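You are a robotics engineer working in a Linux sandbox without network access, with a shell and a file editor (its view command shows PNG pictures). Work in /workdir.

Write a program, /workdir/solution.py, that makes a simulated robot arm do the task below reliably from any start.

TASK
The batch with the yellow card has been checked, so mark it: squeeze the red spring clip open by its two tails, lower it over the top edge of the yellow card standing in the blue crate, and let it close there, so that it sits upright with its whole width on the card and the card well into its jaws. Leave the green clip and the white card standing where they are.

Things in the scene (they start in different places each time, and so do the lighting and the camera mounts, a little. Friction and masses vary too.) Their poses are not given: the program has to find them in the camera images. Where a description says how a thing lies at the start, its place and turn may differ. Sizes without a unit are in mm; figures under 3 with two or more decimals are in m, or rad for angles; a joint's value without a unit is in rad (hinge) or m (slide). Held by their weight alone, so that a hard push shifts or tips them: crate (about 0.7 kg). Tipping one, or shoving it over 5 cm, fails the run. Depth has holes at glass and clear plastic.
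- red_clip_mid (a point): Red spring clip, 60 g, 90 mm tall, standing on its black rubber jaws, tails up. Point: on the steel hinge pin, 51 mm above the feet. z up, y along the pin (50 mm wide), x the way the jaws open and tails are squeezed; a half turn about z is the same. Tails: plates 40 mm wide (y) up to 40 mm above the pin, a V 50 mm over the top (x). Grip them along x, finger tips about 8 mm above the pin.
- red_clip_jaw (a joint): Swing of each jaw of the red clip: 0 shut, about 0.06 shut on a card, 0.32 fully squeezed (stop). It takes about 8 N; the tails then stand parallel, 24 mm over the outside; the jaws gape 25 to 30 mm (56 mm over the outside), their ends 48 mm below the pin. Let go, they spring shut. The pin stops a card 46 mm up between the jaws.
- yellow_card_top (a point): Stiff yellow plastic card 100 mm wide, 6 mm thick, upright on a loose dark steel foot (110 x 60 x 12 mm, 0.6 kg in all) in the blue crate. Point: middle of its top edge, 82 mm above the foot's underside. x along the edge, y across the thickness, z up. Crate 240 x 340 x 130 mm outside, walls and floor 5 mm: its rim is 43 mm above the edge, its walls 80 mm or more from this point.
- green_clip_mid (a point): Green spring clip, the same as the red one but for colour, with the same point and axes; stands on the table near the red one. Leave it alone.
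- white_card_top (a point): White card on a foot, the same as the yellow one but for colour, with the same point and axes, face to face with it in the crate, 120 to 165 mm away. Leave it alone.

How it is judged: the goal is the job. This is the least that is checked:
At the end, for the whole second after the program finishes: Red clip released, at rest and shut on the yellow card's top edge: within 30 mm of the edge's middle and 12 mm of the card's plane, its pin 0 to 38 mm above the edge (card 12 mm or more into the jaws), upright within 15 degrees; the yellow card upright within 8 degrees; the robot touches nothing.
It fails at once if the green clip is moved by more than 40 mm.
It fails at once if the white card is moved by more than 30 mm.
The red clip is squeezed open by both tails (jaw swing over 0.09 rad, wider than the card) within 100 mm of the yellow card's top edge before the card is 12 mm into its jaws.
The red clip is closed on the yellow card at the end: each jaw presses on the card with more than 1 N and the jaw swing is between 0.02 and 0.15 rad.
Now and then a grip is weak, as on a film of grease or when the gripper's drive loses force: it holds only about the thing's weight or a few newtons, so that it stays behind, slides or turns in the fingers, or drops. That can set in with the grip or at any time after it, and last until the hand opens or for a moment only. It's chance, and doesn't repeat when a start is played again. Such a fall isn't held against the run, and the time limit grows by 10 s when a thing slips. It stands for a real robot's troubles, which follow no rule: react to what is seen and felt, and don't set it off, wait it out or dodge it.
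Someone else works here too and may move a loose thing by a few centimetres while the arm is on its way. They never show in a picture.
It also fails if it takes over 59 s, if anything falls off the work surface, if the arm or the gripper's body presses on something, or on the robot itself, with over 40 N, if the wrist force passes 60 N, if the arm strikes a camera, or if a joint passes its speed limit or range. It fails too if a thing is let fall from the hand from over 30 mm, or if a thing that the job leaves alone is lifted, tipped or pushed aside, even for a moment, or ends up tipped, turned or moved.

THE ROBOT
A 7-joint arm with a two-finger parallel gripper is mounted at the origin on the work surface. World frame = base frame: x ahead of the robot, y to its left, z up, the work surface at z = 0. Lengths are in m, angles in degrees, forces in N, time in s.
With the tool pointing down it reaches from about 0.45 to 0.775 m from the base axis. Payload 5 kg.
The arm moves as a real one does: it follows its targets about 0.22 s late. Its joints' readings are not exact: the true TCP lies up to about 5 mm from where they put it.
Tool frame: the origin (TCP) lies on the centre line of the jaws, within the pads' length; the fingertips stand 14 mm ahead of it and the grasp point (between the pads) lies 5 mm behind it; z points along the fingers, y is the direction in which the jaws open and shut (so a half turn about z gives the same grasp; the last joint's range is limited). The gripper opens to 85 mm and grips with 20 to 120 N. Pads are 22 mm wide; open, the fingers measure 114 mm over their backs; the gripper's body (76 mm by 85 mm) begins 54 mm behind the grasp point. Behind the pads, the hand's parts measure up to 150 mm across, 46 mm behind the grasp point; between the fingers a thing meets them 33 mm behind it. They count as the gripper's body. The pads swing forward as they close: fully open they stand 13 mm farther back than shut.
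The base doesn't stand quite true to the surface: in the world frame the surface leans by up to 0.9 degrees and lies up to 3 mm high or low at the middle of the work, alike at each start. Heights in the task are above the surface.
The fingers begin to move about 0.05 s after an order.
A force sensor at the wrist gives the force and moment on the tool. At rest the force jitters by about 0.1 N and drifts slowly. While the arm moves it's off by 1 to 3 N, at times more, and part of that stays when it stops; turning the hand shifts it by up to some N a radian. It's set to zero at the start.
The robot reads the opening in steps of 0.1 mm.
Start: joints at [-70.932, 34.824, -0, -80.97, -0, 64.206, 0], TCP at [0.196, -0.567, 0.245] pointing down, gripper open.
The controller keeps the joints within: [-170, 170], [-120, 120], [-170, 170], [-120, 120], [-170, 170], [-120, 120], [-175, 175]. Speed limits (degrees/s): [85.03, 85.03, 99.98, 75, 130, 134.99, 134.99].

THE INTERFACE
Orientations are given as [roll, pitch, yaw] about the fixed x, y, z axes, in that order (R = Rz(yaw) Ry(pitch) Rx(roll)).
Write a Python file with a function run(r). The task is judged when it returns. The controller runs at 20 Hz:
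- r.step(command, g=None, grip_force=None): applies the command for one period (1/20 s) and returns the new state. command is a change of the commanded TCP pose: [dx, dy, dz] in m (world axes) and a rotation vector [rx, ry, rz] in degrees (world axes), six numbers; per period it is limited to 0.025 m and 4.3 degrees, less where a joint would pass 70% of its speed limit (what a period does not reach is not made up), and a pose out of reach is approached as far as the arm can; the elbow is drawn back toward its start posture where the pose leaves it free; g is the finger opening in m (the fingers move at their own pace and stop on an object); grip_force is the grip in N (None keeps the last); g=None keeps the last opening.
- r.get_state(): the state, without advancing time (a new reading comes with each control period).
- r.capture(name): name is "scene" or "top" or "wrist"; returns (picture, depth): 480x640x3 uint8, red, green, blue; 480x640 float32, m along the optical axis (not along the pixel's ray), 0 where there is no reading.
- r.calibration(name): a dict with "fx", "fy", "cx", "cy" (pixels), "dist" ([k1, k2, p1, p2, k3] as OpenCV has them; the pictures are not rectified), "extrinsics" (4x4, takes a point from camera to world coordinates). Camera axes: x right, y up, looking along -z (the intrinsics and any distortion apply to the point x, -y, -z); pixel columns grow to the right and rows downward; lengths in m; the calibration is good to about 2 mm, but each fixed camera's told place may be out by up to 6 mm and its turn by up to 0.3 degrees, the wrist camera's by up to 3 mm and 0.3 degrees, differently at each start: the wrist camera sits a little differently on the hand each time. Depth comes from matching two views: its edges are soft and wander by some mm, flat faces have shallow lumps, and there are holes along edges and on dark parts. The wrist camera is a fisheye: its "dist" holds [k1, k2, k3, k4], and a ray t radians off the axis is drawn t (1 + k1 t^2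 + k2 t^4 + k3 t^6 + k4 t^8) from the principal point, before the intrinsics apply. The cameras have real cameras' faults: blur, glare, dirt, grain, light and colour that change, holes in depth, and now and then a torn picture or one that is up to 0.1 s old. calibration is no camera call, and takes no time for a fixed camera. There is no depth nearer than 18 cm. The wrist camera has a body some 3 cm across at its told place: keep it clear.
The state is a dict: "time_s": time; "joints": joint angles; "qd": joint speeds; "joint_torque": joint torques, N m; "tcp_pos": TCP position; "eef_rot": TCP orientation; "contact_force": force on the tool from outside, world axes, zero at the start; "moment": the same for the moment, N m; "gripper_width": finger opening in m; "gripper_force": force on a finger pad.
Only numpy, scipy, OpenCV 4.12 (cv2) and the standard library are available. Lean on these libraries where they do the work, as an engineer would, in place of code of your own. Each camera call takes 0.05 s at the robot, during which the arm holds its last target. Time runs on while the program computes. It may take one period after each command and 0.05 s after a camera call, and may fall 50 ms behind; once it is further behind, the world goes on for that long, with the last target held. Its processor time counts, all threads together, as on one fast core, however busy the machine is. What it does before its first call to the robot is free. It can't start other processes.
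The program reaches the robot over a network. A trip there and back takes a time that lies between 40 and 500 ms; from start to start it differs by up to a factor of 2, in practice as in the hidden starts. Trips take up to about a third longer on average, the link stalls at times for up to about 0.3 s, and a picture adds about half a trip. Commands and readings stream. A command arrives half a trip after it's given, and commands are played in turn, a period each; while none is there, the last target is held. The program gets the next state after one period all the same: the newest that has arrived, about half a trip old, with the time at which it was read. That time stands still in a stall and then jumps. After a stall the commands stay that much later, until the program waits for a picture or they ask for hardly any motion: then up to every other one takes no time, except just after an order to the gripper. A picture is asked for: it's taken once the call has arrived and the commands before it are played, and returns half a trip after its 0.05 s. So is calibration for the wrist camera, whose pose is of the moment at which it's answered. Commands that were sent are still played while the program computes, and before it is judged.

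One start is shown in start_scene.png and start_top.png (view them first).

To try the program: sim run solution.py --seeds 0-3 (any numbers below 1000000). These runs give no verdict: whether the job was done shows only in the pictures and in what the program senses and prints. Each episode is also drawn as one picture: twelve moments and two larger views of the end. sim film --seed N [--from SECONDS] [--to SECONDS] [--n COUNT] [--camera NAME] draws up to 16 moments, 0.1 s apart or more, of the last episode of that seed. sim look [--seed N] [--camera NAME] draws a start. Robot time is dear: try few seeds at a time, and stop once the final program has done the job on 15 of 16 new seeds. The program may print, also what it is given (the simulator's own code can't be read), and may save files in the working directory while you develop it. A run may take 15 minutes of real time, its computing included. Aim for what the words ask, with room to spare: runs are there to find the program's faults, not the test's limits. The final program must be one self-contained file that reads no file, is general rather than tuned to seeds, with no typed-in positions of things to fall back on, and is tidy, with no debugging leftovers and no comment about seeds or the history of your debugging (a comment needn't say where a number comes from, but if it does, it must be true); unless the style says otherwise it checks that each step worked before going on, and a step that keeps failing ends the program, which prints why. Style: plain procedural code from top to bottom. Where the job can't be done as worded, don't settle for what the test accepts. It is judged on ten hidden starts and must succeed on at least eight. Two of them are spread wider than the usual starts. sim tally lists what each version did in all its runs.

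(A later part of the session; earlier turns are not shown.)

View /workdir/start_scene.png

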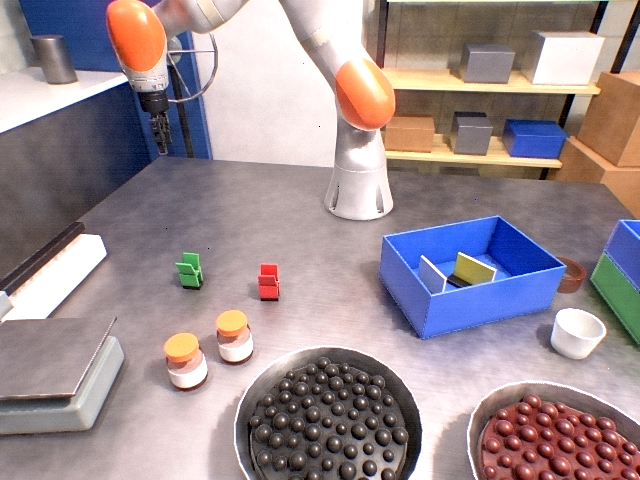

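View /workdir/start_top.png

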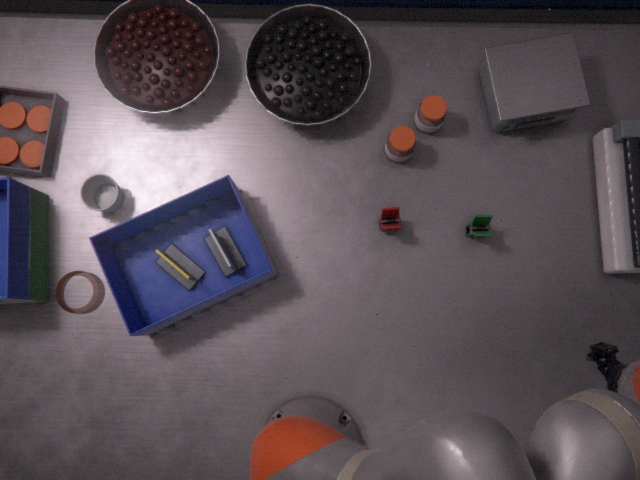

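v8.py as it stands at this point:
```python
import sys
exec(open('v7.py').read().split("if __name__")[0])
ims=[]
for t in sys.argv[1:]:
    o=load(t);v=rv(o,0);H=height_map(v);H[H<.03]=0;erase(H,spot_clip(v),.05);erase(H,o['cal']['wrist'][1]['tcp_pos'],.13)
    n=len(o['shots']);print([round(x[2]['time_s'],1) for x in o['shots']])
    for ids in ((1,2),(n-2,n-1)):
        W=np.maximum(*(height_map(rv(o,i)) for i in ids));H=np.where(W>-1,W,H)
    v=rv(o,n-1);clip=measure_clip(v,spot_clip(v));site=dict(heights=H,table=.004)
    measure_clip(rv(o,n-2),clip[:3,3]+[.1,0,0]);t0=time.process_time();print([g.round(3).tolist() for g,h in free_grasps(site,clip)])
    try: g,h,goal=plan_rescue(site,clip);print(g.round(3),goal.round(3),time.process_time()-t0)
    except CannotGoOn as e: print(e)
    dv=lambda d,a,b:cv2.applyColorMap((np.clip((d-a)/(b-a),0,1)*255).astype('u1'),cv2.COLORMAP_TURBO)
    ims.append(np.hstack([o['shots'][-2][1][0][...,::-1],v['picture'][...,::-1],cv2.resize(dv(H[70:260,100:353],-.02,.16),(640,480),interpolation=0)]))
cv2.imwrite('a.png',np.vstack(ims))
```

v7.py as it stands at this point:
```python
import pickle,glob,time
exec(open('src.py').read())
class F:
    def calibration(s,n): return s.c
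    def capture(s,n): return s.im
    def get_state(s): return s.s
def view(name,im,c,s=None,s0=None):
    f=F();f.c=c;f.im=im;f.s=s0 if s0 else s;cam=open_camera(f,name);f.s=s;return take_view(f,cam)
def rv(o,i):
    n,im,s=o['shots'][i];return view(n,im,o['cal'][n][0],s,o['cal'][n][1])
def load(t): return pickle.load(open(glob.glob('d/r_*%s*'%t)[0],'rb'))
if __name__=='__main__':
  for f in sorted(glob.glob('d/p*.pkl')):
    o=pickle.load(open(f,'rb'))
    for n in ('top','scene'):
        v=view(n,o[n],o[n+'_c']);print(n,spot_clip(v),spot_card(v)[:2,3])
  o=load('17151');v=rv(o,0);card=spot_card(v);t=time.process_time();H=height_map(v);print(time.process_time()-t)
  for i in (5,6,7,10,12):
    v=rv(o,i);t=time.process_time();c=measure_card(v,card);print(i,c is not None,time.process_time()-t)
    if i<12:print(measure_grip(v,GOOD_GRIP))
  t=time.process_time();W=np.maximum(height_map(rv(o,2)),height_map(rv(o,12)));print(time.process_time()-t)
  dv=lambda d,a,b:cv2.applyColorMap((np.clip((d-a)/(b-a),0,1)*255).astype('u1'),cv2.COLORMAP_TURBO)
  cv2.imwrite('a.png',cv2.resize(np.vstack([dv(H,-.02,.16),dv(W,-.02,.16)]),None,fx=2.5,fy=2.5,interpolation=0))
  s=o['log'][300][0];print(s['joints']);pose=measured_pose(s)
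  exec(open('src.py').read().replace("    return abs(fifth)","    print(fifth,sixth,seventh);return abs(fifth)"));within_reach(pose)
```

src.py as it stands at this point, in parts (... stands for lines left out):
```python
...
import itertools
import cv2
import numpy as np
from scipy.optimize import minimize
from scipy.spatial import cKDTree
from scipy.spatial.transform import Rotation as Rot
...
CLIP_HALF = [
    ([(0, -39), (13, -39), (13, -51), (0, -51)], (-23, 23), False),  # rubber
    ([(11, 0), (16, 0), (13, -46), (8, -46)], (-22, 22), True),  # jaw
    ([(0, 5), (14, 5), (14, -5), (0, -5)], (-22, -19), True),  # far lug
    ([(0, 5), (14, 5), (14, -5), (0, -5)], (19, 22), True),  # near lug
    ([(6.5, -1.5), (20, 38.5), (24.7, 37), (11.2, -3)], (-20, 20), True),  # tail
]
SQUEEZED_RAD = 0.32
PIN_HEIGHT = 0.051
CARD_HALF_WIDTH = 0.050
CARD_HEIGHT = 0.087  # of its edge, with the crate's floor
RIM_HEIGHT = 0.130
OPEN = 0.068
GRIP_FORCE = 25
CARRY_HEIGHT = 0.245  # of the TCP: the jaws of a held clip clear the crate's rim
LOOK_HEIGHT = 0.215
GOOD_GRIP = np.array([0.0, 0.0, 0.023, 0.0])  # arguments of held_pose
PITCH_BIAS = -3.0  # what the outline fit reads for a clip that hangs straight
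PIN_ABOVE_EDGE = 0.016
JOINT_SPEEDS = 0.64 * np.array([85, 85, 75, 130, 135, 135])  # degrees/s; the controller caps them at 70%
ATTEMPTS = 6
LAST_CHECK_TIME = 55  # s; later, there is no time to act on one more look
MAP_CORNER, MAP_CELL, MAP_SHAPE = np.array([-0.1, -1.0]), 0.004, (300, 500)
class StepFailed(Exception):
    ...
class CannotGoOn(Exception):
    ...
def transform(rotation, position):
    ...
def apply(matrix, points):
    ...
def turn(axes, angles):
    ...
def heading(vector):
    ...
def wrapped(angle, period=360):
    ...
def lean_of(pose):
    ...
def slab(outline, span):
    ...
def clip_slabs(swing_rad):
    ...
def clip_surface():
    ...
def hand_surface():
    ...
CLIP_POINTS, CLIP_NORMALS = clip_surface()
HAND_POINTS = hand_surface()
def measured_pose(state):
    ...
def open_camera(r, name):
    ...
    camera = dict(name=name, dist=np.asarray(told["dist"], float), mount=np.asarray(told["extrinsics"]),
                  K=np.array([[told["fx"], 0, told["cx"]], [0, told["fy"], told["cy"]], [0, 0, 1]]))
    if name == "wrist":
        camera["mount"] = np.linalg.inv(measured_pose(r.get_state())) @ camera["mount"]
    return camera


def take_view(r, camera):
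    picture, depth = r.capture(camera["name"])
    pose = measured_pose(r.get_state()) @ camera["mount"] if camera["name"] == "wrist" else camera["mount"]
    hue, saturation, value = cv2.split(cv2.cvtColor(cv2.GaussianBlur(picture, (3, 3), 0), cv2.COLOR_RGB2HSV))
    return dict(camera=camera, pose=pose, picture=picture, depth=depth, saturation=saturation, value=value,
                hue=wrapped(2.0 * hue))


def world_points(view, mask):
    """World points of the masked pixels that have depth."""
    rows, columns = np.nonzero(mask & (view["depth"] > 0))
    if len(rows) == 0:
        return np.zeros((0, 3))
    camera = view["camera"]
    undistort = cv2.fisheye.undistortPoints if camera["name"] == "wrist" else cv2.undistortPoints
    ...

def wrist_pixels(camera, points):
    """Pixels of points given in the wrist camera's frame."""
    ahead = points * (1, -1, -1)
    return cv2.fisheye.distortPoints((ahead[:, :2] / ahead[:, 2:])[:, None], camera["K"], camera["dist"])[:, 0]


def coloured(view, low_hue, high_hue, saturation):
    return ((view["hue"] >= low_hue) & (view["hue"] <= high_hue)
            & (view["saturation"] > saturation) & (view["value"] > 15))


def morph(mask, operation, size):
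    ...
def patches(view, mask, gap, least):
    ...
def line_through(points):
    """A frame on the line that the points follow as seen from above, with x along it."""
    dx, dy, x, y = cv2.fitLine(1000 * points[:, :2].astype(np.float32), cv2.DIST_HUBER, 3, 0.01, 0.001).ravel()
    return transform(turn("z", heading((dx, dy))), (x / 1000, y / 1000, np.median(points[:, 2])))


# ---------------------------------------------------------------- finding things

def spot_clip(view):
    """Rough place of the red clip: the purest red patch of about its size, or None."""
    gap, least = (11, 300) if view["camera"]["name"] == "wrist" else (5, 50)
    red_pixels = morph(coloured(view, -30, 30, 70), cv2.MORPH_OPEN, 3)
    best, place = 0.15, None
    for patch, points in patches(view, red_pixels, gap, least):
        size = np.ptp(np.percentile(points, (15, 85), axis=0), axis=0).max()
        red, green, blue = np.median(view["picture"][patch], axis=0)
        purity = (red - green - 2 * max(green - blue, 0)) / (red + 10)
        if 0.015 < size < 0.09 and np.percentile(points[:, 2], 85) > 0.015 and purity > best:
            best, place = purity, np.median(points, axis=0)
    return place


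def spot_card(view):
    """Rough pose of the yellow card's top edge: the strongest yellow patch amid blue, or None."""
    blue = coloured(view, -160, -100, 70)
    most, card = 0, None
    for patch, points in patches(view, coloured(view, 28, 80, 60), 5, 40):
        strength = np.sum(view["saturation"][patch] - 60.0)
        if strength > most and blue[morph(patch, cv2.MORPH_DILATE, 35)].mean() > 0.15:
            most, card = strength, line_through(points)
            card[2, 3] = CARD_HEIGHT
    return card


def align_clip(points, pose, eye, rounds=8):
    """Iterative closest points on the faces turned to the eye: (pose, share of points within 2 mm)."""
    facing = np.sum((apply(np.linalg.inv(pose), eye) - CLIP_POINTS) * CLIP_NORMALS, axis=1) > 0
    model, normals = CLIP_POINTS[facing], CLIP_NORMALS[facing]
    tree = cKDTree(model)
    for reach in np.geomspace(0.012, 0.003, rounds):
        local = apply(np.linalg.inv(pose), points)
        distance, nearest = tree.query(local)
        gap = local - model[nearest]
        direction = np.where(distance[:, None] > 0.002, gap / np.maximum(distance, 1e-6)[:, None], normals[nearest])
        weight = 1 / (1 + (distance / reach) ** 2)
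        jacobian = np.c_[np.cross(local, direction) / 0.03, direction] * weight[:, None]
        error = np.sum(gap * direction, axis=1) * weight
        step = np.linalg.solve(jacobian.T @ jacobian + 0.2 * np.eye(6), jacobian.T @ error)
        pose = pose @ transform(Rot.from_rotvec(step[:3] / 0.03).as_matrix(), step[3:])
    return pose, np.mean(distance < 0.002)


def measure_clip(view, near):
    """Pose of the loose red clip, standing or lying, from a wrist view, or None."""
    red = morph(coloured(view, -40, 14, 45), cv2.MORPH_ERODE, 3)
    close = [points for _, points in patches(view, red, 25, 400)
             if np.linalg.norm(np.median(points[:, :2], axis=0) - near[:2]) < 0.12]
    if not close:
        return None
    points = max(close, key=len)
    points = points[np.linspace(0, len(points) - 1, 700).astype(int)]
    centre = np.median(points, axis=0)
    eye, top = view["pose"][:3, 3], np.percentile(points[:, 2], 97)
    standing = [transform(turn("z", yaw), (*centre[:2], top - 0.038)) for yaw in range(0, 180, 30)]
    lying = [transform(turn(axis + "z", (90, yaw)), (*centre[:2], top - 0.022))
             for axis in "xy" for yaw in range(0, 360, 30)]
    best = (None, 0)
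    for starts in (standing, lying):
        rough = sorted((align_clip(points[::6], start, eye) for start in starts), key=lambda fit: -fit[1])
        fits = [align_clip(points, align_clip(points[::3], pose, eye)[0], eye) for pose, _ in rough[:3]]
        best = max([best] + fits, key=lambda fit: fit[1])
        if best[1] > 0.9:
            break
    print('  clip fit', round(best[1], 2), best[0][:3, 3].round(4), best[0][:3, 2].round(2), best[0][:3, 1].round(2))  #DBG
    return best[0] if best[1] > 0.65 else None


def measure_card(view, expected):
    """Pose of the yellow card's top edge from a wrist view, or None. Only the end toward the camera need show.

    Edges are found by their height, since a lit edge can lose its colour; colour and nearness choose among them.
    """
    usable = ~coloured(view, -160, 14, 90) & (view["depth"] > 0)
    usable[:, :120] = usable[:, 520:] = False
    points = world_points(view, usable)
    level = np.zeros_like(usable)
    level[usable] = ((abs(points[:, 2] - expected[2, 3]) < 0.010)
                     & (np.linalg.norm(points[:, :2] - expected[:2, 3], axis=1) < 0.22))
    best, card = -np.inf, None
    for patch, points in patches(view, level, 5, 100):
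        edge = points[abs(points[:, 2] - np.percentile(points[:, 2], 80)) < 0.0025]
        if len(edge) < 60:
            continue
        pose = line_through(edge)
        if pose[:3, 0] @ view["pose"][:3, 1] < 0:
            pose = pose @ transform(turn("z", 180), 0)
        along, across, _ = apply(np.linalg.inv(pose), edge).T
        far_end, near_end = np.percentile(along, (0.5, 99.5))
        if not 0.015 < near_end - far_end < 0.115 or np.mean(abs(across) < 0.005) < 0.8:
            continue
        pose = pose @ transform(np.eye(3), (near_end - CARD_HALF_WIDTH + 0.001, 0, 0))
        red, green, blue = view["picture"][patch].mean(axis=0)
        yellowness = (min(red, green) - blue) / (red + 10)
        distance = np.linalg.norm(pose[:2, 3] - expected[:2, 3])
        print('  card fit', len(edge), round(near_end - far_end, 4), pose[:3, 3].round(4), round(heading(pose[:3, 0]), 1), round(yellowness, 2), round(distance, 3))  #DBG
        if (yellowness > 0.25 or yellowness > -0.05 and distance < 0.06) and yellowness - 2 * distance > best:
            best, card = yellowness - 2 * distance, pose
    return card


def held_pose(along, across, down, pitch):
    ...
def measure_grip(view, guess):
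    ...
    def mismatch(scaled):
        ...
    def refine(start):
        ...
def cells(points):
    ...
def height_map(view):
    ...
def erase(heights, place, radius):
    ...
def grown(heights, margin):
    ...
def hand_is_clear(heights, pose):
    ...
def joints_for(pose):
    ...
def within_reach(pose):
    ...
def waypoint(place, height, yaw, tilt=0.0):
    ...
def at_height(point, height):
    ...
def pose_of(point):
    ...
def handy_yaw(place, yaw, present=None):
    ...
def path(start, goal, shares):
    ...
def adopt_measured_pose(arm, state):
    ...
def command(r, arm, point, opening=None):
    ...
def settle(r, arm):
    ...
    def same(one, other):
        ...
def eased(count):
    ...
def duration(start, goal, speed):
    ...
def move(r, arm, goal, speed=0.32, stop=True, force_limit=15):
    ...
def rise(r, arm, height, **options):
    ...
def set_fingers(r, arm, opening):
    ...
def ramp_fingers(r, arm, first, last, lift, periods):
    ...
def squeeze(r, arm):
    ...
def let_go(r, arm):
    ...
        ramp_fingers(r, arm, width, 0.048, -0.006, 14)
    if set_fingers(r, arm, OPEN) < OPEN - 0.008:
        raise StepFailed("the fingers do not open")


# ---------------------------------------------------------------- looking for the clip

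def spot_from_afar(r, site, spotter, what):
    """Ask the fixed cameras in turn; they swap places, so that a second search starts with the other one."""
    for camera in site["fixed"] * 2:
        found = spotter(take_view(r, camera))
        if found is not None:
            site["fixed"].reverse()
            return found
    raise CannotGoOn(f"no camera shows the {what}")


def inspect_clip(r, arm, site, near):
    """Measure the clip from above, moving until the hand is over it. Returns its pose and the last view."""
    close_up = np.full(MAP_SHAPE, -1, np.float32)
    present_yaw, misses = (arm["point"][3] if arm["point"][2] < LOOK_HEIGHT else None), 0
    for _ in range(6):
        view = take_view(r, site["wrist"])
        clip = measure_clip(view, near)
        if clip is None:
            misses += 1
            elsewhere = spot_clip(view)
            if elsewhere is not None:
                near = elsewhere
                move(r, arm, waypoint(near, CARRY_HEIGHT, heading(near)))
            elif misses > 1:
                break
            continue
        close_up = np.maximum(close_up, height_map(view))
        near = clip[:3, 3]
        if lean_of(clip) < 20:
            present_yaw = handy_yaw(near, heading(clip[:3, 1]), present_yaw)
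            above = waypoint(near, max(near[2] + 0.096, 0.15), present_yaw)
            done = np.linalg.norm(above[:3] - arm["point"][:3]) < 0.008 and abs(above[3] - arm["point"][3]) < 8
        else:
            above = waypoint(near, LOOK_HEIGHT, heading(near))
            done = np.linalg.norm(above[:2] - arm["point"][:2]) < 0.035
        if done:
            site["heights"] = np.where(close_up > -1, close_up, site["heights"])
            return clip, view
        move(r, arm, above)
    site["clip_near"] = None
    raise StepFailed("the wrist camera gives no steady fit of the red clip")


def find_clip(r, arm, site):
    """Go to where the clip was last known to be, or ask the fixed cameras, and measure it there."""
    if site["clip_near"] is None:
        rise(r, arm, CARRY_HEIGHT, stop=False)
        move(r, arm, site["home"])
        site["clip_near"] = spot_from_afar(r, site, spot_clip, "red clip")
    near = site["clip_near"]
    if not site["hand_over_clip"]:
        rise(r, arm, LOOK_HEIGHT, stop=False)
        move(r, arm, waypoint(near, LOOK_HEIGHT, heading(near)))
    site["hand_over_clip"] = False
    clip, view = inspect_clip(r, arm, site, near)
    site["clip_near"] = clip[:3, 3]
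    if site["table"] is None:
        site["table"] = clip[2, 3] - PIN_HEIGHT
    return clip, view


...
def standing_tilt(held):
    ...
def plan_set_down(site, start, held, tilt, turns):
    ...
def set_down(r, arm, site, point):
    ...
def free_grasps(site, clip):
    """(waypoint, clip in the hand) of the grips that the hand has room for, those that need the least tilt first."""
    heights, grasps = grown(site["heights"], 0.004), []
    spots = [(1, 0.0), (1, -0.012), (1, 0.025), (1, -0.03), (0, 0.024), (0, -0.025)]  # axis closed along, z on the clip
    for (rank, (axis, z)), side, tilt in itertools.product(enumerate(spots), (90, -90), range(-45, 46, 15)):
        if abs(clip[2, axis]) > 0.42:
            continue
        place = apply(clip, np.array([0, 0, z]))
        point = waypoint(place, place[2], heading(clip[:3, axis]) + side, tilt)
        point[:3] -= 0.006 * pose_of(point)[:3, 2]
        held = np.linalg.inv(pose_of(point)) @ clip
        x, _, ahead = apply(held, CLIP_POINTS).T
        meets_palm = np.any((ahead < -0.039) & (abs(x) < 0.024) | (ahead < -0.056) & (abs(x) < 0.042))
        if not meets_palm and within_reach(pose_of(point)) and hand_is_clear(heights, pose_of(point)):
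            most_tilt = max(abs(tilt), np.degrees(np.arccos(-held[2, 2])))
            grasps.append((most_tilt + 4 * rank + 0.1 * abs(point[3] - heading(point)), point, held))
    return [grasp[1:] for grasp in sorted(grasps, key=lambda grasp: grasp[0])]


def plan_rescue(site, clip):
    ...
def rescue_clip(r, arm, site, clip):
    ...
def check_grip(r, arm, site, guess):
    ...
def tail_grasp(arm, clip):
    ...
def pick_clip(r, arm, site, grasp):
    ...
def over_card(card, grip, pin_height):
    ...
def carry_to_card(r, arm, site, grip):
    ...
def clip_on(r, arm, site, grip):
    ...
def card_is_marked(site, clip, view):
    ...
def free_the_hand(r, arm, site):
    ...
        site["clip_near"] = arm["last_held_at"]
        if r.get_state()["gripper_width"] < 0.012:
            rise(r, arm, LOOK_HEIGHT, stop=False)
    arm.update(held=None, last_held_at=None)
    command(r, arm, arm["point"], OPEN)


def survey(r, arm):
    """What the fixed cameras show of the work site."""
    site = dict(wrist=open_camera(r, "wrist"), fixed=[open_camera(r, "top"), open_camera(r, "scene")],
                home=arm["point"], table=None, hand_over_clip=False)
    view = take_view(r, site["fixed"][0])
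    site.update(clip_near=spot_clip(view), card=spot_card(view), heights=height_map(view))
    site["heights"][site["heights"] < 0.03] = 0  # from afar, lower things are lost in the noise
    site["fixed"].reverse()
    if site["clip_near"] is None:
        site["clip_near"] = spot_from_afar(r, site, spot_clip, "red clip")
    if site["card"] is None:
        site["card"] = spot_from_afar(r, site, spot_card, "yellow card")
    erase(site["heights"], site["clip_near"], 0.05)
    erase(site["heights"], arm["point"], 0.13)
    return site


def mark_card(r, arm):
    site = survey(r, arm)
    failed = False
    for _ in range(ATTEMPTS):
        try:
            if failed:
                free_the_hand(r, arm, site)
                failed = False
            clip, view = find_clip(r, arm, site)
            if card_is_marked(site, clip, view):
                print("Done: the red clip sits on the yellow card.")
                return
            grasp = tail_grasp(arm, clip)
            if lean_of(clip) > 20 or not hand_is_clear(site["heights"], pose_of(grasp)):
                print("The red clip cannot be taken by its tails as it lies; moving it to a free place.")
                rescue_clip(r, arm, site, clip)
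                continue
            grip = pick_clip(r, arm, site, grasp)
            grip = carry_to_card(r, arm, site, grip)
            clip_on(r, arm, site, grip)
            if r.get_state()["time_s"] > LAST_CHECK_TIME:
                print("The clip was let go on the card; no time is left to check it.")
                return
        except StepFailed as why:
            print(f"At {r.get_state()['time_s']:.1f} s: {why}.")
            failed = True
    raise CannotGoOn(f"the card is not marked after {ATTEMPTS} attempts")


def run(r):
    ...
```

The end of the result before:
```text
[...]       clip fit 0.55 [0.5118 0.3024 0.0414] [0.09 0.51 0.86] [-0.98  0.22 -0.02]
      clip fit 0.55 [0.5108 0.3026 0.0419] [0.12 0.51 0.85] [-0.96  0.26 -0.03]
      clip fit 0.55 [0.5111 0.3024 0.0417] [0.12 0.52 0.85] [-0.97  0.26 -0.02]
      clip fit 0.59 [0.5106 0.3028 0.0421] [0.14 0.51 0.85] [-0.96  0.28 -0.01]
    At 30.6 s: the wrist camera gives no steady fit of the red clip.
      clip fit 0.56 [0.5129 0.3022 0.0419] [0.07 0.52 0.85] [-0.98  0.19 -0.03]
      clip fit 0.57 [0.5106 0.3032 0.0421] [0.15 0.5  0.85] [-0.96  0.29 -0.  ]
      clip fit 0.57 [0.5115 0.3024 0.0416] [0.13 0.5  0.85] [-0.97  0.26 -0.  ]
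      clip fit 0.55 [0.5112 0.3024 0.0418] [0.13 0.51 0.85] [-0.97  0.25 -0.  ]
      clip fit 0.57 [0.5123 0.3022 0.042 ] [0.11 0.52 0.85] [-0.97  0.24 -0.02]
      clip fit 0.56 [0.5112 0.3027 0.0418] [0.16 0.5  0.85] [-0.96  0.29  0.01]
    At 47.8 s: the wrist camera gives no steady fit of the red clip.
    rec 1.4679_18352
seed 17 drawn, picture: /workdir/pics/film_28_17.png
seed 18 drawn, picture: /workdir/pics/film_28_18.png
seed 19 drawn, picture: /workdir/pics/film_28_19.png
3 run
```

```bash
cd /workdir; cat > v10.py <<'E'
exec(open('v7.py').read().split("if __name__")[0])
o=load('18352');print([(i,x[0],round(x[2]['time_s'],1)) for i,x in enumerate(o['shots'])])
for i in range(5):
    if o['shots'][i][0]!='wrist': print(i,spot_clip(rv(o,i)))
I=[o['shots'][i][1][0] for i in (0,1,9,10)]+[load(t)['shots'][-1][1][0] for t in ('18272','18278')]
v=rv(o,10);m=morph(coloured(v,-40,14,45),cv2.MORPH_ERODE,3);I[3]=I[3].copy();I[3][m]=(255,255,0)
cv2.imwrite('a.png',np.vstack([np.hstack(I[:3]),np.hstack(I[3:])])[...,::-1])
v=rv(o,0)
for p,P in patches(v,morph(coloured(v,-30,30,70),cv2.MORPH_OPEN,3),5,50): print(len(P),np.median(P,0).round(3),np.median(v['picture'][p],0),np.ptp(np.percentile(P,(15,85),axis=0),axis=0))
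E
python3 v10.py
```

View /workdir/a.png

```text
[(0, 'top', 0.6), (1, 'wrist', 4.3), (2, 'wrist', 4.7), (3, 'scene', 8.7), (4, 'wrist', 10.8), (5, 'wrist', 13.2), (6, 'wrist', 17.6), (7, 'wrist', 22.7), (8, 'wrist', 24.6), (9, 'wrist', 26.5), (10, 'wrist', 27.8), (11, 'wrist', 28.6), (12, 'wrist', 29.4), (13, 'wrist', 30.2), (14, 'top', 36.7), (15, 'wrist', 42.6), (16, 'wrist', 44.2), (17, 'wrist', 45.0), (18, 'wrist', 45.8), (19, 'wrist', 46.6), (20, 'wrist', 47.4), (21, 'scene', 54.0)]
0 [ 0.76605239 -0.22402994  0.09446775]
3 [ 0.4166107  -0.44225666  0.0522954 ]
526 [ 0.766 -0.224  0.094] [163.  83.  56.] [0.03907246 0.03492467 0.0094999 ]
222 [0.518 0.206 0.012] [25. 19. 15.] [0.05264174 0.0132744  0.0088745 ]
```

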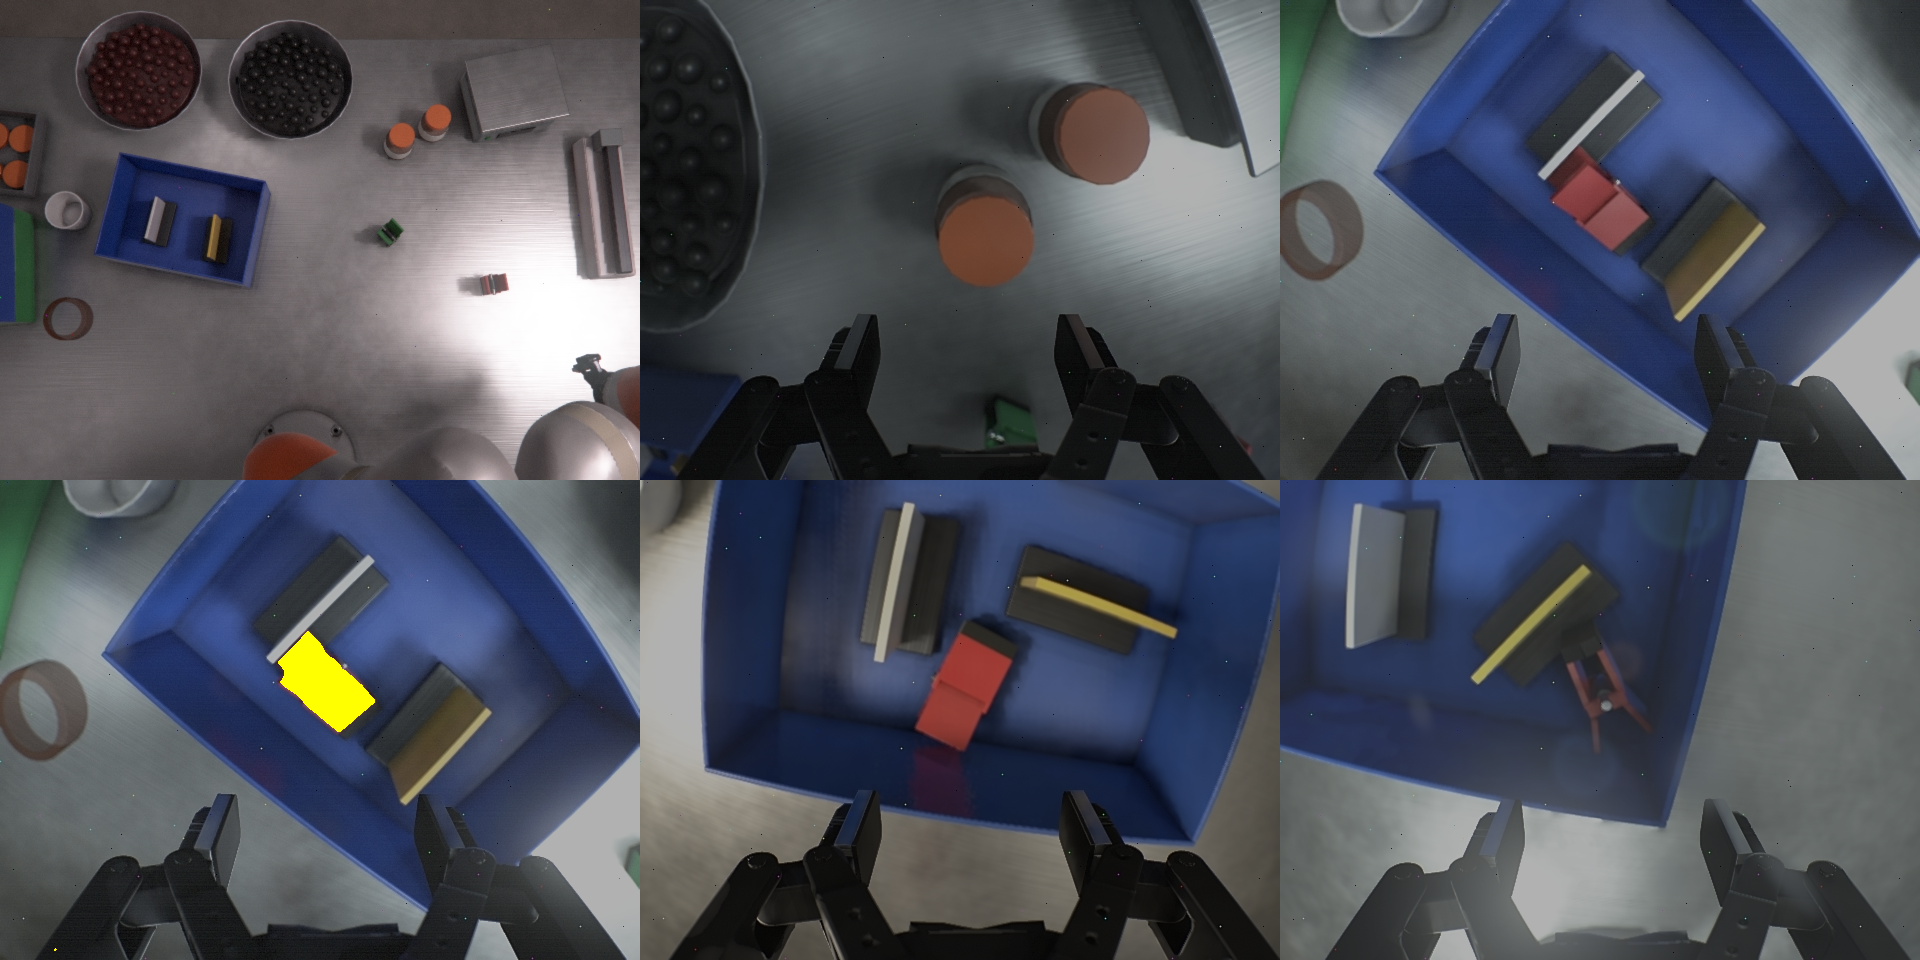

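```bash
cd /workdir; python3 - <<'E'
s=open('src.py').read()
def rep(a,b,new):
    global s
    i=s.index(a);j=s.index(b,i);s=s[:i]+new+s[j:]
rep("def take_view","    hue, saturation",'''def take_view(r, camera):
    picture, depth = r.capture(camera["name"])
    pose = camera["mount"]
    if camera["name"] == "wrist":
        pose = measured_pose(r.get_state()) @ pose
    else:  # most of a fixed camera's picture is grey, which tells the colour of the light
        sample = picture[::8, ::8].reshape(-1, 3) + 1.0
        tint = np.median(sample / sample.mean(axis=1, keepdims=True), axis=0)
        picture = cv2.transform(picture, np.diag(1 / tint))
''')
rep("def spot_clip","def spot_card",'''def red_purity(view, patch):
    """About 0.5 for the clip's red, near or below 0 for orange and brown."""
    red, green, blue = np.median(view["picture"][patch], axis=0)
    return (red - green - 2 * max(green - blue, 0)) / (red + 10)


def spot_clip(views):
    """Rough place of the red clip: the purest red patch of about its size in any of the views, or None."""
    best, place = 0.15, None
    for view in views:
        gap, least = (11, 300) if view["camera"]["name"] == "wrist" else (5, 50)
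        for patch, points in patches(view, morph(coloured(view, -30, 30, 70), cv2.MORPH_OPEN, 3), gap, least):
            size = np.ptp(np.percentile(points, (15, 85), axis=0), axis=0).max()
            if 0.015 < size < 0.09 and np.percentile(points[:, 2], 85) > 0.02 and red_purity(view, patch) > best:
                best, place = red_purity(view, patch), np.median(points, axis=0)
    return place


''')
rep("def spot_card","def align_clip",'''def spot_card(views):
    """Rough pose of the yellow card's top edge: the strongest yellow patch amid blue in the first view with one."""
    for view in views:
        blue = coloured(view, -160, -100, 70)
        found = [(np.sum(view["saturation"][patch] - 60.0), points)
                 for patch, points in patches(view, coloured(view, 30, 80, 60) & (view["value"] > 40), 5, 40)
                 if blue[morph(patch, cv2.MORPH_DILATE, 35)].mean() > 0.15]
        if found:
            card = line_through(max(found, key=lambda item: item[0])[1])
            card[2, 3] = CARD_HEIGHT
            return card
    return None


''')
rep("def measure_clip","def measure_card",'''def fit_clip(points, eye):
    """The clip's pose, standing or lying, that suits the points best, and the share of them that it explains."""
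    points = points[np.linspace(0, len(points) - 1, 700).astype(int)]
    x, y, z = np.median(points, axis=0)
    standing = [transform(turn("z", yaw), (x, y, np.percentile(points[:, 2], 97) - 0.038)) for yaw in range(0, 180, 30)]
    lying = [transform(turn(axis + "z", (90, yaw)), (x, y, z - 0.016)) for axis in "xy" for yaw in range(0, 360, 30)]
    best = (None, 0)
    for starts in (standing, lying):
        rough = sorted((align_clip(points[::6], start, eye) for start in starts), key=lambda fit: -fit[1])
        fits = [align_clip(points, align_clip(points[::3], pose, eye)[0], eye) for pose, _ in rough[:3]]
        best = max([best] + fits, key=lambda fit: fit[1])
        if best[1] > 0.9:
            break
    print('  clip fit', round(best[1], 2), best[0][:3, 3].round(4), best[0][:3, 2].round(2), best[0][:3, 1].round(2))  #DBG
    return best


def measure_clip(view, near):
    """Pose of the loose red clip from a wrist view, or None. The second, narrower red parts it from orange things."""
    for highest_hue in (14, 5):
        red = morph(coloured(view, -40, highest_hue, 45), cv2.MORPH_ERODE, 3)
        close = [(red_purity(view, patch), points) for patch, points in patches(view, red, 19, 400)
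                 if np.linalg.norm(np.median(points[:, :2], axis=0) - near[:2]) < 0.12]
        for _, points in sorted(close, key=lambda item: -item[0] * len(item[1]))[:2]:
            pose, explained = fit_clip(points, view["pose"][:3, 3])
            if explained > 0.62 and np.ptp(apply(np.linalg.inv(pose), points)[:, 2]) > 0.03:
                return pose
    return None


''')
rep("def spot_from_afar","def inspect_clip",'''def spot_from_afar(r, cameras, spotter, what):
    for _ in range(3):
        found = spotter([take_view(r, camera) for camera in cameras])
        if found is not None:
            return found
    raise CannotGoOn(f"no camera shows the {what}")


''')
s=s.replace("elsewhere = spot_clip(view)\n            if elsewhere is not None:","elsewhere = spot_clip([view])\n            if elsewhere is not None and misses < 3:")
s=s.replace('''            site["heights"] = np.where(close_up > -1, close_up, site["heights"])
            return clip, view''','''            return clip, view, close_up''')
s=s.replace("Returns its pose and the last view.\"\"\"","Returns its pose, the last view and a height map.\"\"\"")
s=s.replace('spot_from_afar(r, site, spot_clip','spot_from_afar(r, site["fixed"], spot_clip')
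rep("    clip, view = inspect_clip","\n\n# ------",'''    clip, view, close_up = inspect_clip(r, arm, site, near)
    if site["table"] is None:
        site["table"] = clip[2, 3] - PIN_HEIGHT
        erase(site["heights"], near, 0.05)
    site.update(clip_near=clip[:3, 3], heights=np.where(close_up > -1, close_up, site["heights"]))
    return clip, view
''')
rep("def survey","def mark_card",'''def survey(r, arm):
    """What the fixed cameras show of the work site."""
    wrist, *fixed = (open_camera(r, name) for name in ("wrist", "top", "scene"))
    views = [take_view(r, camera) for camera in fixed]
    clip_near, card, heights = spot_clip(views), spot_card(views), height_map(views[0])
    if clip_near is None:
        clip_near = spot_from_afar(r, fixed, spot_clip, "red clip")
    if card is None:
        card = spot_from_afar(r, fixed, spot_card, "yellow card")
    heights[heights < 0.03] = 0  # from afar, lower things are lost in the noise
    erase(heights, arm["point"], 0.13)
    print('  spot', clip_near.round(3), card[:2, 3].round(3))  #DBG
    return dict(wrist=wrist, fixed=fixed, home=arm["point"], clip_near=clip_near, card=card, heights=heights,
                table=None, hand_over_clip=False)


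''')
rep("        if not meets_palm and","    return [grasp[1:]",'''        for skew in () if meets_palm else (0, -18, 18):  # closing pads turn the light clip square to them
            skewed = point + (0, 0, 0, skew, 0)
            if hand_is_clear(heights, pose_of(skewed)) and within_reach(pose_of(skewed)):
                most_tilt = max(abs(tilt), np.degrees(np.arccos(-held[2, 2])))
                grasps.append((most_tilt + 4 * rank + abs(skew) + 0.1 * abs(point[3] - heading(point)), skewed, held))
                break
''')
open('src.py','w').write(s)
E
cat > v8.py <<'E'
import sys
exec(open('v7.py').read().split("if __name__")[0])
np.set_printoptions(suppress=True)
for t,ids in (('18272',(-2,-1)),('18278',(-2,-1)),('18352',(9,10)),('18038',(-2,-1))):
    o=load(t);v=rv(o,0);H=height_map(v);H[H<.03]=0;erase(H,o['cal']['wrist'][1]['tcp_pos'],.13)
    if spot_clip([v]) is not None: erase(H,spot_clip([v]),.05)
    W=np.maximum(*(height_map(rv(o,i)) for i in ids));H=np.where(W>-1,W,H)
    v=rv(o,ids[1]);clip=measure_clip(v,spot_clip([v]));site=dict(heights=H,table=.004)
    if clip is None: continue
    t0=time.process_time();print([g.round(3).tolist() for g,h in free_grasps(site,clip)],time.process_time()-t0)
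    try: g,h,goal=plan_rescue(site,clip);print(g.round(3),goal.round(3),time.process_time()-t0)
    except CannotGoOn as e: print(e)
print('spotting')
def cand(v):
    return [(np.median(P,0).round(2).tolist(),round(red_purity(v,p),2)) for p,P in patches(v,morph(coloured(v,-30,30,70),cv2.MORPH_OPEN,3),5,50)]
for f in sorted(glob.glob('d/p*.pkl')):
    o=pickle.load(open(f,'rb'))
    for n in ('top','scene'):
        v=view(n,o[n],o[n+'_c']);print(n,cand(v),spot_card([v])[:2,3].round(3))
seen=set()
for f in sorted(glob.glob('d/r_*.pkl')):
    if f[:10] in seen: continue
    seen.add(f[:10]);o=pickle.load(open(f,'rb'));v=rv(o,0);c=spot_card([v]);print(f,cand(v),None if c is None else c[:2,3].round(3))
E
OPENBLAS_NUM_THREADS=1 python3 v8.py
```

```text
  clip fit 0.95 [0.4624 0.156  0.0263] [-0.98  0.15  0.13] [-0.15 -0.99 -0.  ]
[[0.462, 0.156, 0.032, 9.178, 0.0]] 0.07001465899999992
[0.462 0.156 0.032 9.178 0.   ] [ 0.46  -0.12   0.036 65.379  0.   ] 0.5484435619999999
  clip fit 1.0 [0.4052 0.0524 0.0337] [-0.82 -0.55 -0.17] [-0.14 -0.09  0.99]
[[0.427, 0.067, 0.044, 51.798, -15.0], [0.427, 0.067, 0.044, -128.202, 15.0]] 0.04141309000000026
[  0.427   0.067   0.044  51.798 -15.   ] [  0.458  -0.146   0.046 -94.621 -15.   ] 0.1101571240000001
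  clip fit 0.98 [0.5143 0.3133 0.0305] [0.24 0.93 0.27] [-0.97  0.26 -0.01]
[] 0.042252307000000044
the red clip lies where the hand has no room to take it
  clip fit 0.92 [ 0.5455 -0.2478  0.031 ] [-0.97  0.22  0.04] [ 0.07  0.48 -0.88]
[] 0.00035039400000025367
the red clip lies where the hand has no room to take it
spotting
top [([0.77, -0.15, 0.1], np.float64(-0.02)), ([0.5, -0.46, 0.07], np.float64(0.58))] [0.463 0.214]
scene [([0.52, -0.45, 0.03], np.float64(0.58)), ([0.38, 0.57, -0.01], np.float64(0.05))] [0.463 0.214]
top [([0.74, -0.19, 0.1], np.float64(-0.05)), ([0.42, -0.3, 0.07], np.float64(0.64))] [0.6   0.145]
scene [([0.43, -0.29, 0.06], np.float64(0.46)), ([0.74, -0.19, 0.1], np.float64(-0.18))] [0.606 0.149]
top [([0.76, -0.17, 0.1], np.float64(-0.06)), ([0.47, -0.13, 0.07], np.float64(0.54))] [0.564 0.235]
Traceback (most recent call last):
  File "/workdir/v8.py", line 19, in <module>
    v=view(n,o[n],o[n+'_c']);print(n,cand(v),spot_card([v])[:2,3].round(3))
                                             ~~~~~~~~~~~~~~^^^^^^
TypeError: 'NoneType' object is not subscriptable
```

```bash
cd /workdir; sed -i 's/spot_card(\[v\])\[:2,3\].round(3))$/(lambda c:None if c is None else c[:2,3].round(3))(spot_card([v])))/; s/round(red_purity(v,p),2)/round(float(red_purity(v,p)),2)/' v8.py; OPENBLAS_NUM_THREADS=1 python3 v8.py | sed -n '/spotting/,$p'
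```

```text
spotting
top [([0.77, -0.15, 0.1], -0.02), ([0.5, -0.46, 0.07], 0.58)] [0.463 0.214]
scene [([0.52, -0.45, 0.03], 0.58), ([0.38, 0.57, -0.01], 0.05)] [0.463 0.214]
top [([0.74, -0.19, 0.1], -0.05), ([0.42, -0.3, 0.07], 0.64)] [0.6   0.145]
scene [([0.43, -0.29, 0.06], 0.46), ([0.74, -0.19, 0.1], -0.18)] [0.606 0.149]
top [([0.76, -0.17, 0.1], -0.06), ([0.47, -0.13, 0.07], 0.54)] [0.564 0.235]
scene [([0.47, -0.12, 0.06], 0.43), ([0.34, 0.58, 0.0], -0.08), ([0.78, -0.16, 0.1], 0.0)] None
top [([0.53, -0.3, 0.06], 0.6)] [0.563 0.182]
scene [([0.54, -0.31, 0.05], 0.66)] [0.551 0.165]
top [([0.76, -0.17, 0.1], 0.01), ([0.48, -0.19, 0.06], 0.55)] [0.583 0.135]
scene [([0.49, -0.2, 0.08], 0.33), ([0.77, -0.17, 0.11], -0.08)] [0.598 0.133]
top [([0.72, -0.17, 0.1], 0.03), ([0.5, -0.44, 0.06], 0.57)] [0.514 0.112]
scene [([0.51, -0.44, 0.05], 0.48), ([0.73, -0.16, 0.1], -0.17)] [0.512 0.103]
d/r_1.4426_17142.pkl [([0.74, -0.17, 0.1], -0.09), ([0.53, -0.23, 0.07], 0.56)] [0.584 0.107]
d/r_1.4432_18090.pkl [([0.77, -0.19, 0.1], 0.11), ([0.43, -0.15, 0.06], 0.52)] [0.633 0.176]
d/r_1.4500_17815.pkl [([0.73, -0.19, 0.1], -0.01), ([0.41, -0.14, 0.06], 0.51)] [0.631 0.237]
d/r_1.4529_17151.pkl [([0.73, -0.22, 0.1], -0.03), ([0.51, -0.27, 0.07], 0.56)] [0.486 0.323]
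d/r_1.4534_17802.pkl [([0.75, -0.26, 0.1], -0.02), ([0.72, -0.17, 0.1], 0.02), ([0.65, -0.28, 0.07], 0.44)] [0.563 0.166]
d/r_1.4614_17146.pkl [([0.77, -0.19, 0.1], 0.01), ([0.54, -0.16, 0.07], 0.57)] [0.523 0.209]
d/r_1.4627_18278.pkl [([0.55, -0.1, 0.06], 0.54)] [0.455 0.11 ]
d/r_1.4653_17189.pkl [([0.49, -0.28, 0.06], 0.6)] [0.554 0.17 ]
d/r_1.4679_18352.pkl [([0.77, -0.22, 0.09], 0.1)] [0.533 0.215]
d/r_1.4682_16732.pkl [([0.76, -0.17, 0.1], -0.01), ([0.48, -0.19, 0.06], 0.56)] [0.582 0.133]
d/r_1.4717_18081.pkl [([0.75, -0.24, 0.1], 0.12), ([0.52, -0.19, 0.07], 0.39)] [0.511 0.108]
d/r_1.4730_18272.pkl [([0.75, -0.21, 0.09], 0.09), ([0.54, -0.07, 0.06], 0.52)] [0.547 0.095]
d/r_1.4734_17796.pkl [([0.53, -0.14, 0.07], 0.48)] [0.621 0.148]
d/r_1.4786_16736.pkl [([0.77, -0.15, 0.1], -0.03), ([0.5, -0.46, 0.06], 0.57)] [0.463 0.215]
d/r_1.4787_17144.pkl [([0.4, -0.3, 0.07], 0.61)] [0.431 0.141]
```

```bash
cd /workdir; python3 - <<'E'
s=open('src.py').read()
s=s.replace("best, place = 0.15, None","best, place = 0.2, None")
s=s.replace('''    for view in views:
        blue = coloured''','''    for saturation, view in itertools.product((60, 30), views):
        blue = coloured''')
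s=s.replace('''        found = [(np.sum(view["saturation"][patch] - 60.0), points)
                 for patch, points in patches(view, coloured(view, 30, 80, 60) & (view["value"] > 40), 5, 40)
''','''        yellow = coloured(view, 30, 80, saturation) & (view["value"] > 40)
        found = [(np.sum(view["saturation"][patch] - float(saturation)), points)
                 for patch, points in patches(view, yellow, 5, 40)
''')
s=s.replace('''        erase(site["heights"], near, 0.05)
''','''        for place in (near, clip[:3, 3]):
            erase(site["heights"], place, 0.05)
''')
open('src.py','w').write(s)
E
cat > skew.py <<'E'

# dev only: a crooked, shallow grip, as after a slip
_pc=pick_clip; _st=dict(n=0)
def pick_clip(r,arm,site,grasp):
    _st['n']+=1
    if _st['n']>1: return _pc(r,arm,site,grasp)
    try: return _pc(r,arm,site,grasp+(0,0,DZ,0,TILT))
    except StepFailed as e:
        if not IGNORE: raise
        print('DEV ignored',e); return GOOD_GRIP
E
(cat src.py; echo "DROPN=2"; cat drop2.py rec.py) > dev.py; sim run dev.py --seeds 17-18 | grep -v "card fit"
(cat src.py; echo "DZ=.013;TILT=16;IGNORE=1"; cat skew.py rec.py) > dev.py; sim run dev.py --seeds 20-20 | grep -v "card fit"
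(cat src.py; echo "DZ=.01;TILT=-18;IGNORE=0"; cat skew.py rec.py) > dev.py; sim run dev.py --seeds 21-21 | grep -v "card fit"
```

```text
seed 17: ran (22.67 s, 1.27 s of it while the program computed)
  peaks (forces smoothed over 0.04 s; joint_speed as a share of its limit): {'wrist_N': 9.46, 'joint_speed': 0.48}
  printed:
      spot [ 0.558 -0.076  0.042] [0.547 0.095]
      clip fit 0.97 [ 0.5464 -0.0835  0.0541] [-0.01  0.01  1.  ] [-0.63  0.78 -0.01]
      clip fit 0.99 [ 0.5456 -0.084   0.0538] [-0.01  0.01  1.  ] [-0.62  0.78 -0.01]
      held 10.5 [ 1.4  0.4 19.6  0.9] 0.89 0.023232
    DEV DROP [5.4900e-01 7.5000e-02 2.4500e-01 9.5548e+01 0.0000e+00]
    At 16.1 s: the clip is not in the hand.
      clip fit 0.91 [0.4802 0.1772 0.0322] [0.2  0.94 0.26] [-0.98  0.17  0.12]
      clip fit 0.96 [0.463  0.1682 0.0306] [-0.96  0.24  0.12] [-0.26 -0.92 -0.28]
    The red clip cannot be taken by its tails as it lies; moving it to a free place.
    Stopped: the red clip lies where the hand has no room to take it.
    rec 1.4730_18543
seed 18: ran (43.7 s, 1.24 s of it while the program computed)
  peaks (forces smoothed over 0.04 s; joint_speed as a share of its limit): {'wrist_N': 9.48, 'joint_speed': 0.57}; upsets: ['red_clip was moved 35 mm at 3.6 s']
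  printed:
      spot [ 0.547 -0.099  0.062] [0.455 0.11 ]
      clip fit 0.96 [ 0.5685 -0.0876  0.0537] [-0.01  0.01  1.  ] [-0.22 -0.97  0.  ]
      clip fit 0.99 [ 0.5725 -0.0901  0.0539] [-0.01 -0.    1.  ] [0.22 0.98 0.  ]
      held 11.8 [-0.8  1.1 22.6 -1.2] 0.81 0.023232
    DEV DROP [  0.439   0.122   0.245 -38.09    0.   ]
    At 17.4 s: the clip is not in the hand.
      clip fit 0.94 [0.3982 0.0875 0.0734] [ 0.78 -0.57 -0.27] [0.37 0.06 0.93]
      clip fit 0.94 [0.3982 0.0875 0.0734] [ 0.78 -0.57 -0.27] [0.37 0.06 0.93]
      clip fit 0.91 [0.4073 0.0996 0.0697] [ 0.25 -0.97  0.03] [0.36 0.13 0.93]
      clip fit 0.9 [0.3533 0.0839 0.0754] [-0.08 -0.97  0.23] [ 0.19 -0.24 -0.95]
    At 26.6 s: the arm does not reach its target.
      clip fit 0.98 [0.3806 0.0867 0.0574] [0.07 0.   1.  ] [-0.02 -1.    0.01]
    At 34.4 s: the arm does not reach its target.
      clip fit 0.92 [0.41   0.0887 0.0712] [ 0.44 -0.19  0.88] [0.06 0.98 0.18]
      clip fit 0.87 [0.4026 0.0846 0.0774] [-0.99  0.16 -0.05] [-0.16 -0.99 -0.03]
    The clip's pin is -26 mm along, -51 mm across and -11 mm above the middle of the card's edge; the clip leans 93 degrees.
    The red clip cannot be taken by its tails as it lies; moving it to a free place.
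    Stopped: the red clip lies where the hand has no room to take it.
    rec 1.4627_18582
seed 17 drawn, picture: /workdir/pics/film_30_17.png
seed 18 drawn, picture: /workdir/pics/film_30_18.png
2 run
seed 20: stopped at 8.54 s: the force at the wrist passed 60 N (8.54 s, 0.4 s of it while the program computed)
  peaks (forces smoothed over 0.04 s; joint_speed as a share of its limit): {'wrist_N': 77.63, 'joint_speed': 0.43}; upsets: ['red_clip was moved 26 mm at 2.5 s']
  printed:
      spot [ 0.374 -0.277  0.072] [0.473 0.066]
      clip fit 0.97 [ 0.353  -0.2536  0.0555] [-0.01  0.01  1.  ] [-0.96 -0.29 -0.01]
      clip fit 1.0 [ 0.3541 -0.2544  0.0553] [-0.01  0.    1.  ] [-0.96 -0.29 -0.01]
    rec 1.4860_18615
seed 20 drawn, picture: /workdir/pics/film_31_20.png
1 run
seed 21: ran (34.73 s, 0.73 s of it while the program computed)
  peaks (forces smoothed over 0.04 s; joint_speed as a share of its limit): {'wrist_N': 7.77, 'joint_speed': 0.44}
  printed:
      spot [ 0.539 -0.349  0.056] [0.514 0.092]
      clip fit 0.98 [ 0.5278 -0.3565  0.0551] [-0.01  0.01  1.  ] [-0.03  1.   -0.01]
      clip fit 0.99 [ 0.5269 -0.3559  0.0549] [-0.    0.02  1.  ] [-0.04  1.   -0.02]
      held 10.7 [ 9.   0.7 31.9 18.4] 0.88 0.023111
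    At 10.7 s: the clip slid in the fingers as it was lifted.
      clip fit 0.97 [ 0.5412 -0.3613  0.0553] [0. 0. 1.] [-0.05 -1.    0.  ]
      clip fit 0.99 [ 0.5407 -0.36    0.0549] [-0.    0.01  1.  ] [ 0.06  1.   -0.01]
      held 22.5 [ 0.8  0.8 20.9  0.5] 0.88 0.023232
      held 26.0 [ 1.   0.8 20.8  0.2] 0.87 0.023232
      held 27.7 [ 1.4  0.8 20.3 -0.2] 0.86 0.023232
      clip fit 0.95 [0.5097 0.083  0.1074] [-0.01  0.01  1.  ] [-0.82  0.58 -0.01]
    The clip's pin is -1 mm along, 0 mm across and 19 mm above the middle of the card's edge; the clip leans 1 degrees.
    Done: the red clip sits on the yellow card.
    rec 1.4832_18688
seed 21 drawn, picture: /workdir/pics/film_32_21.png
1 run
```

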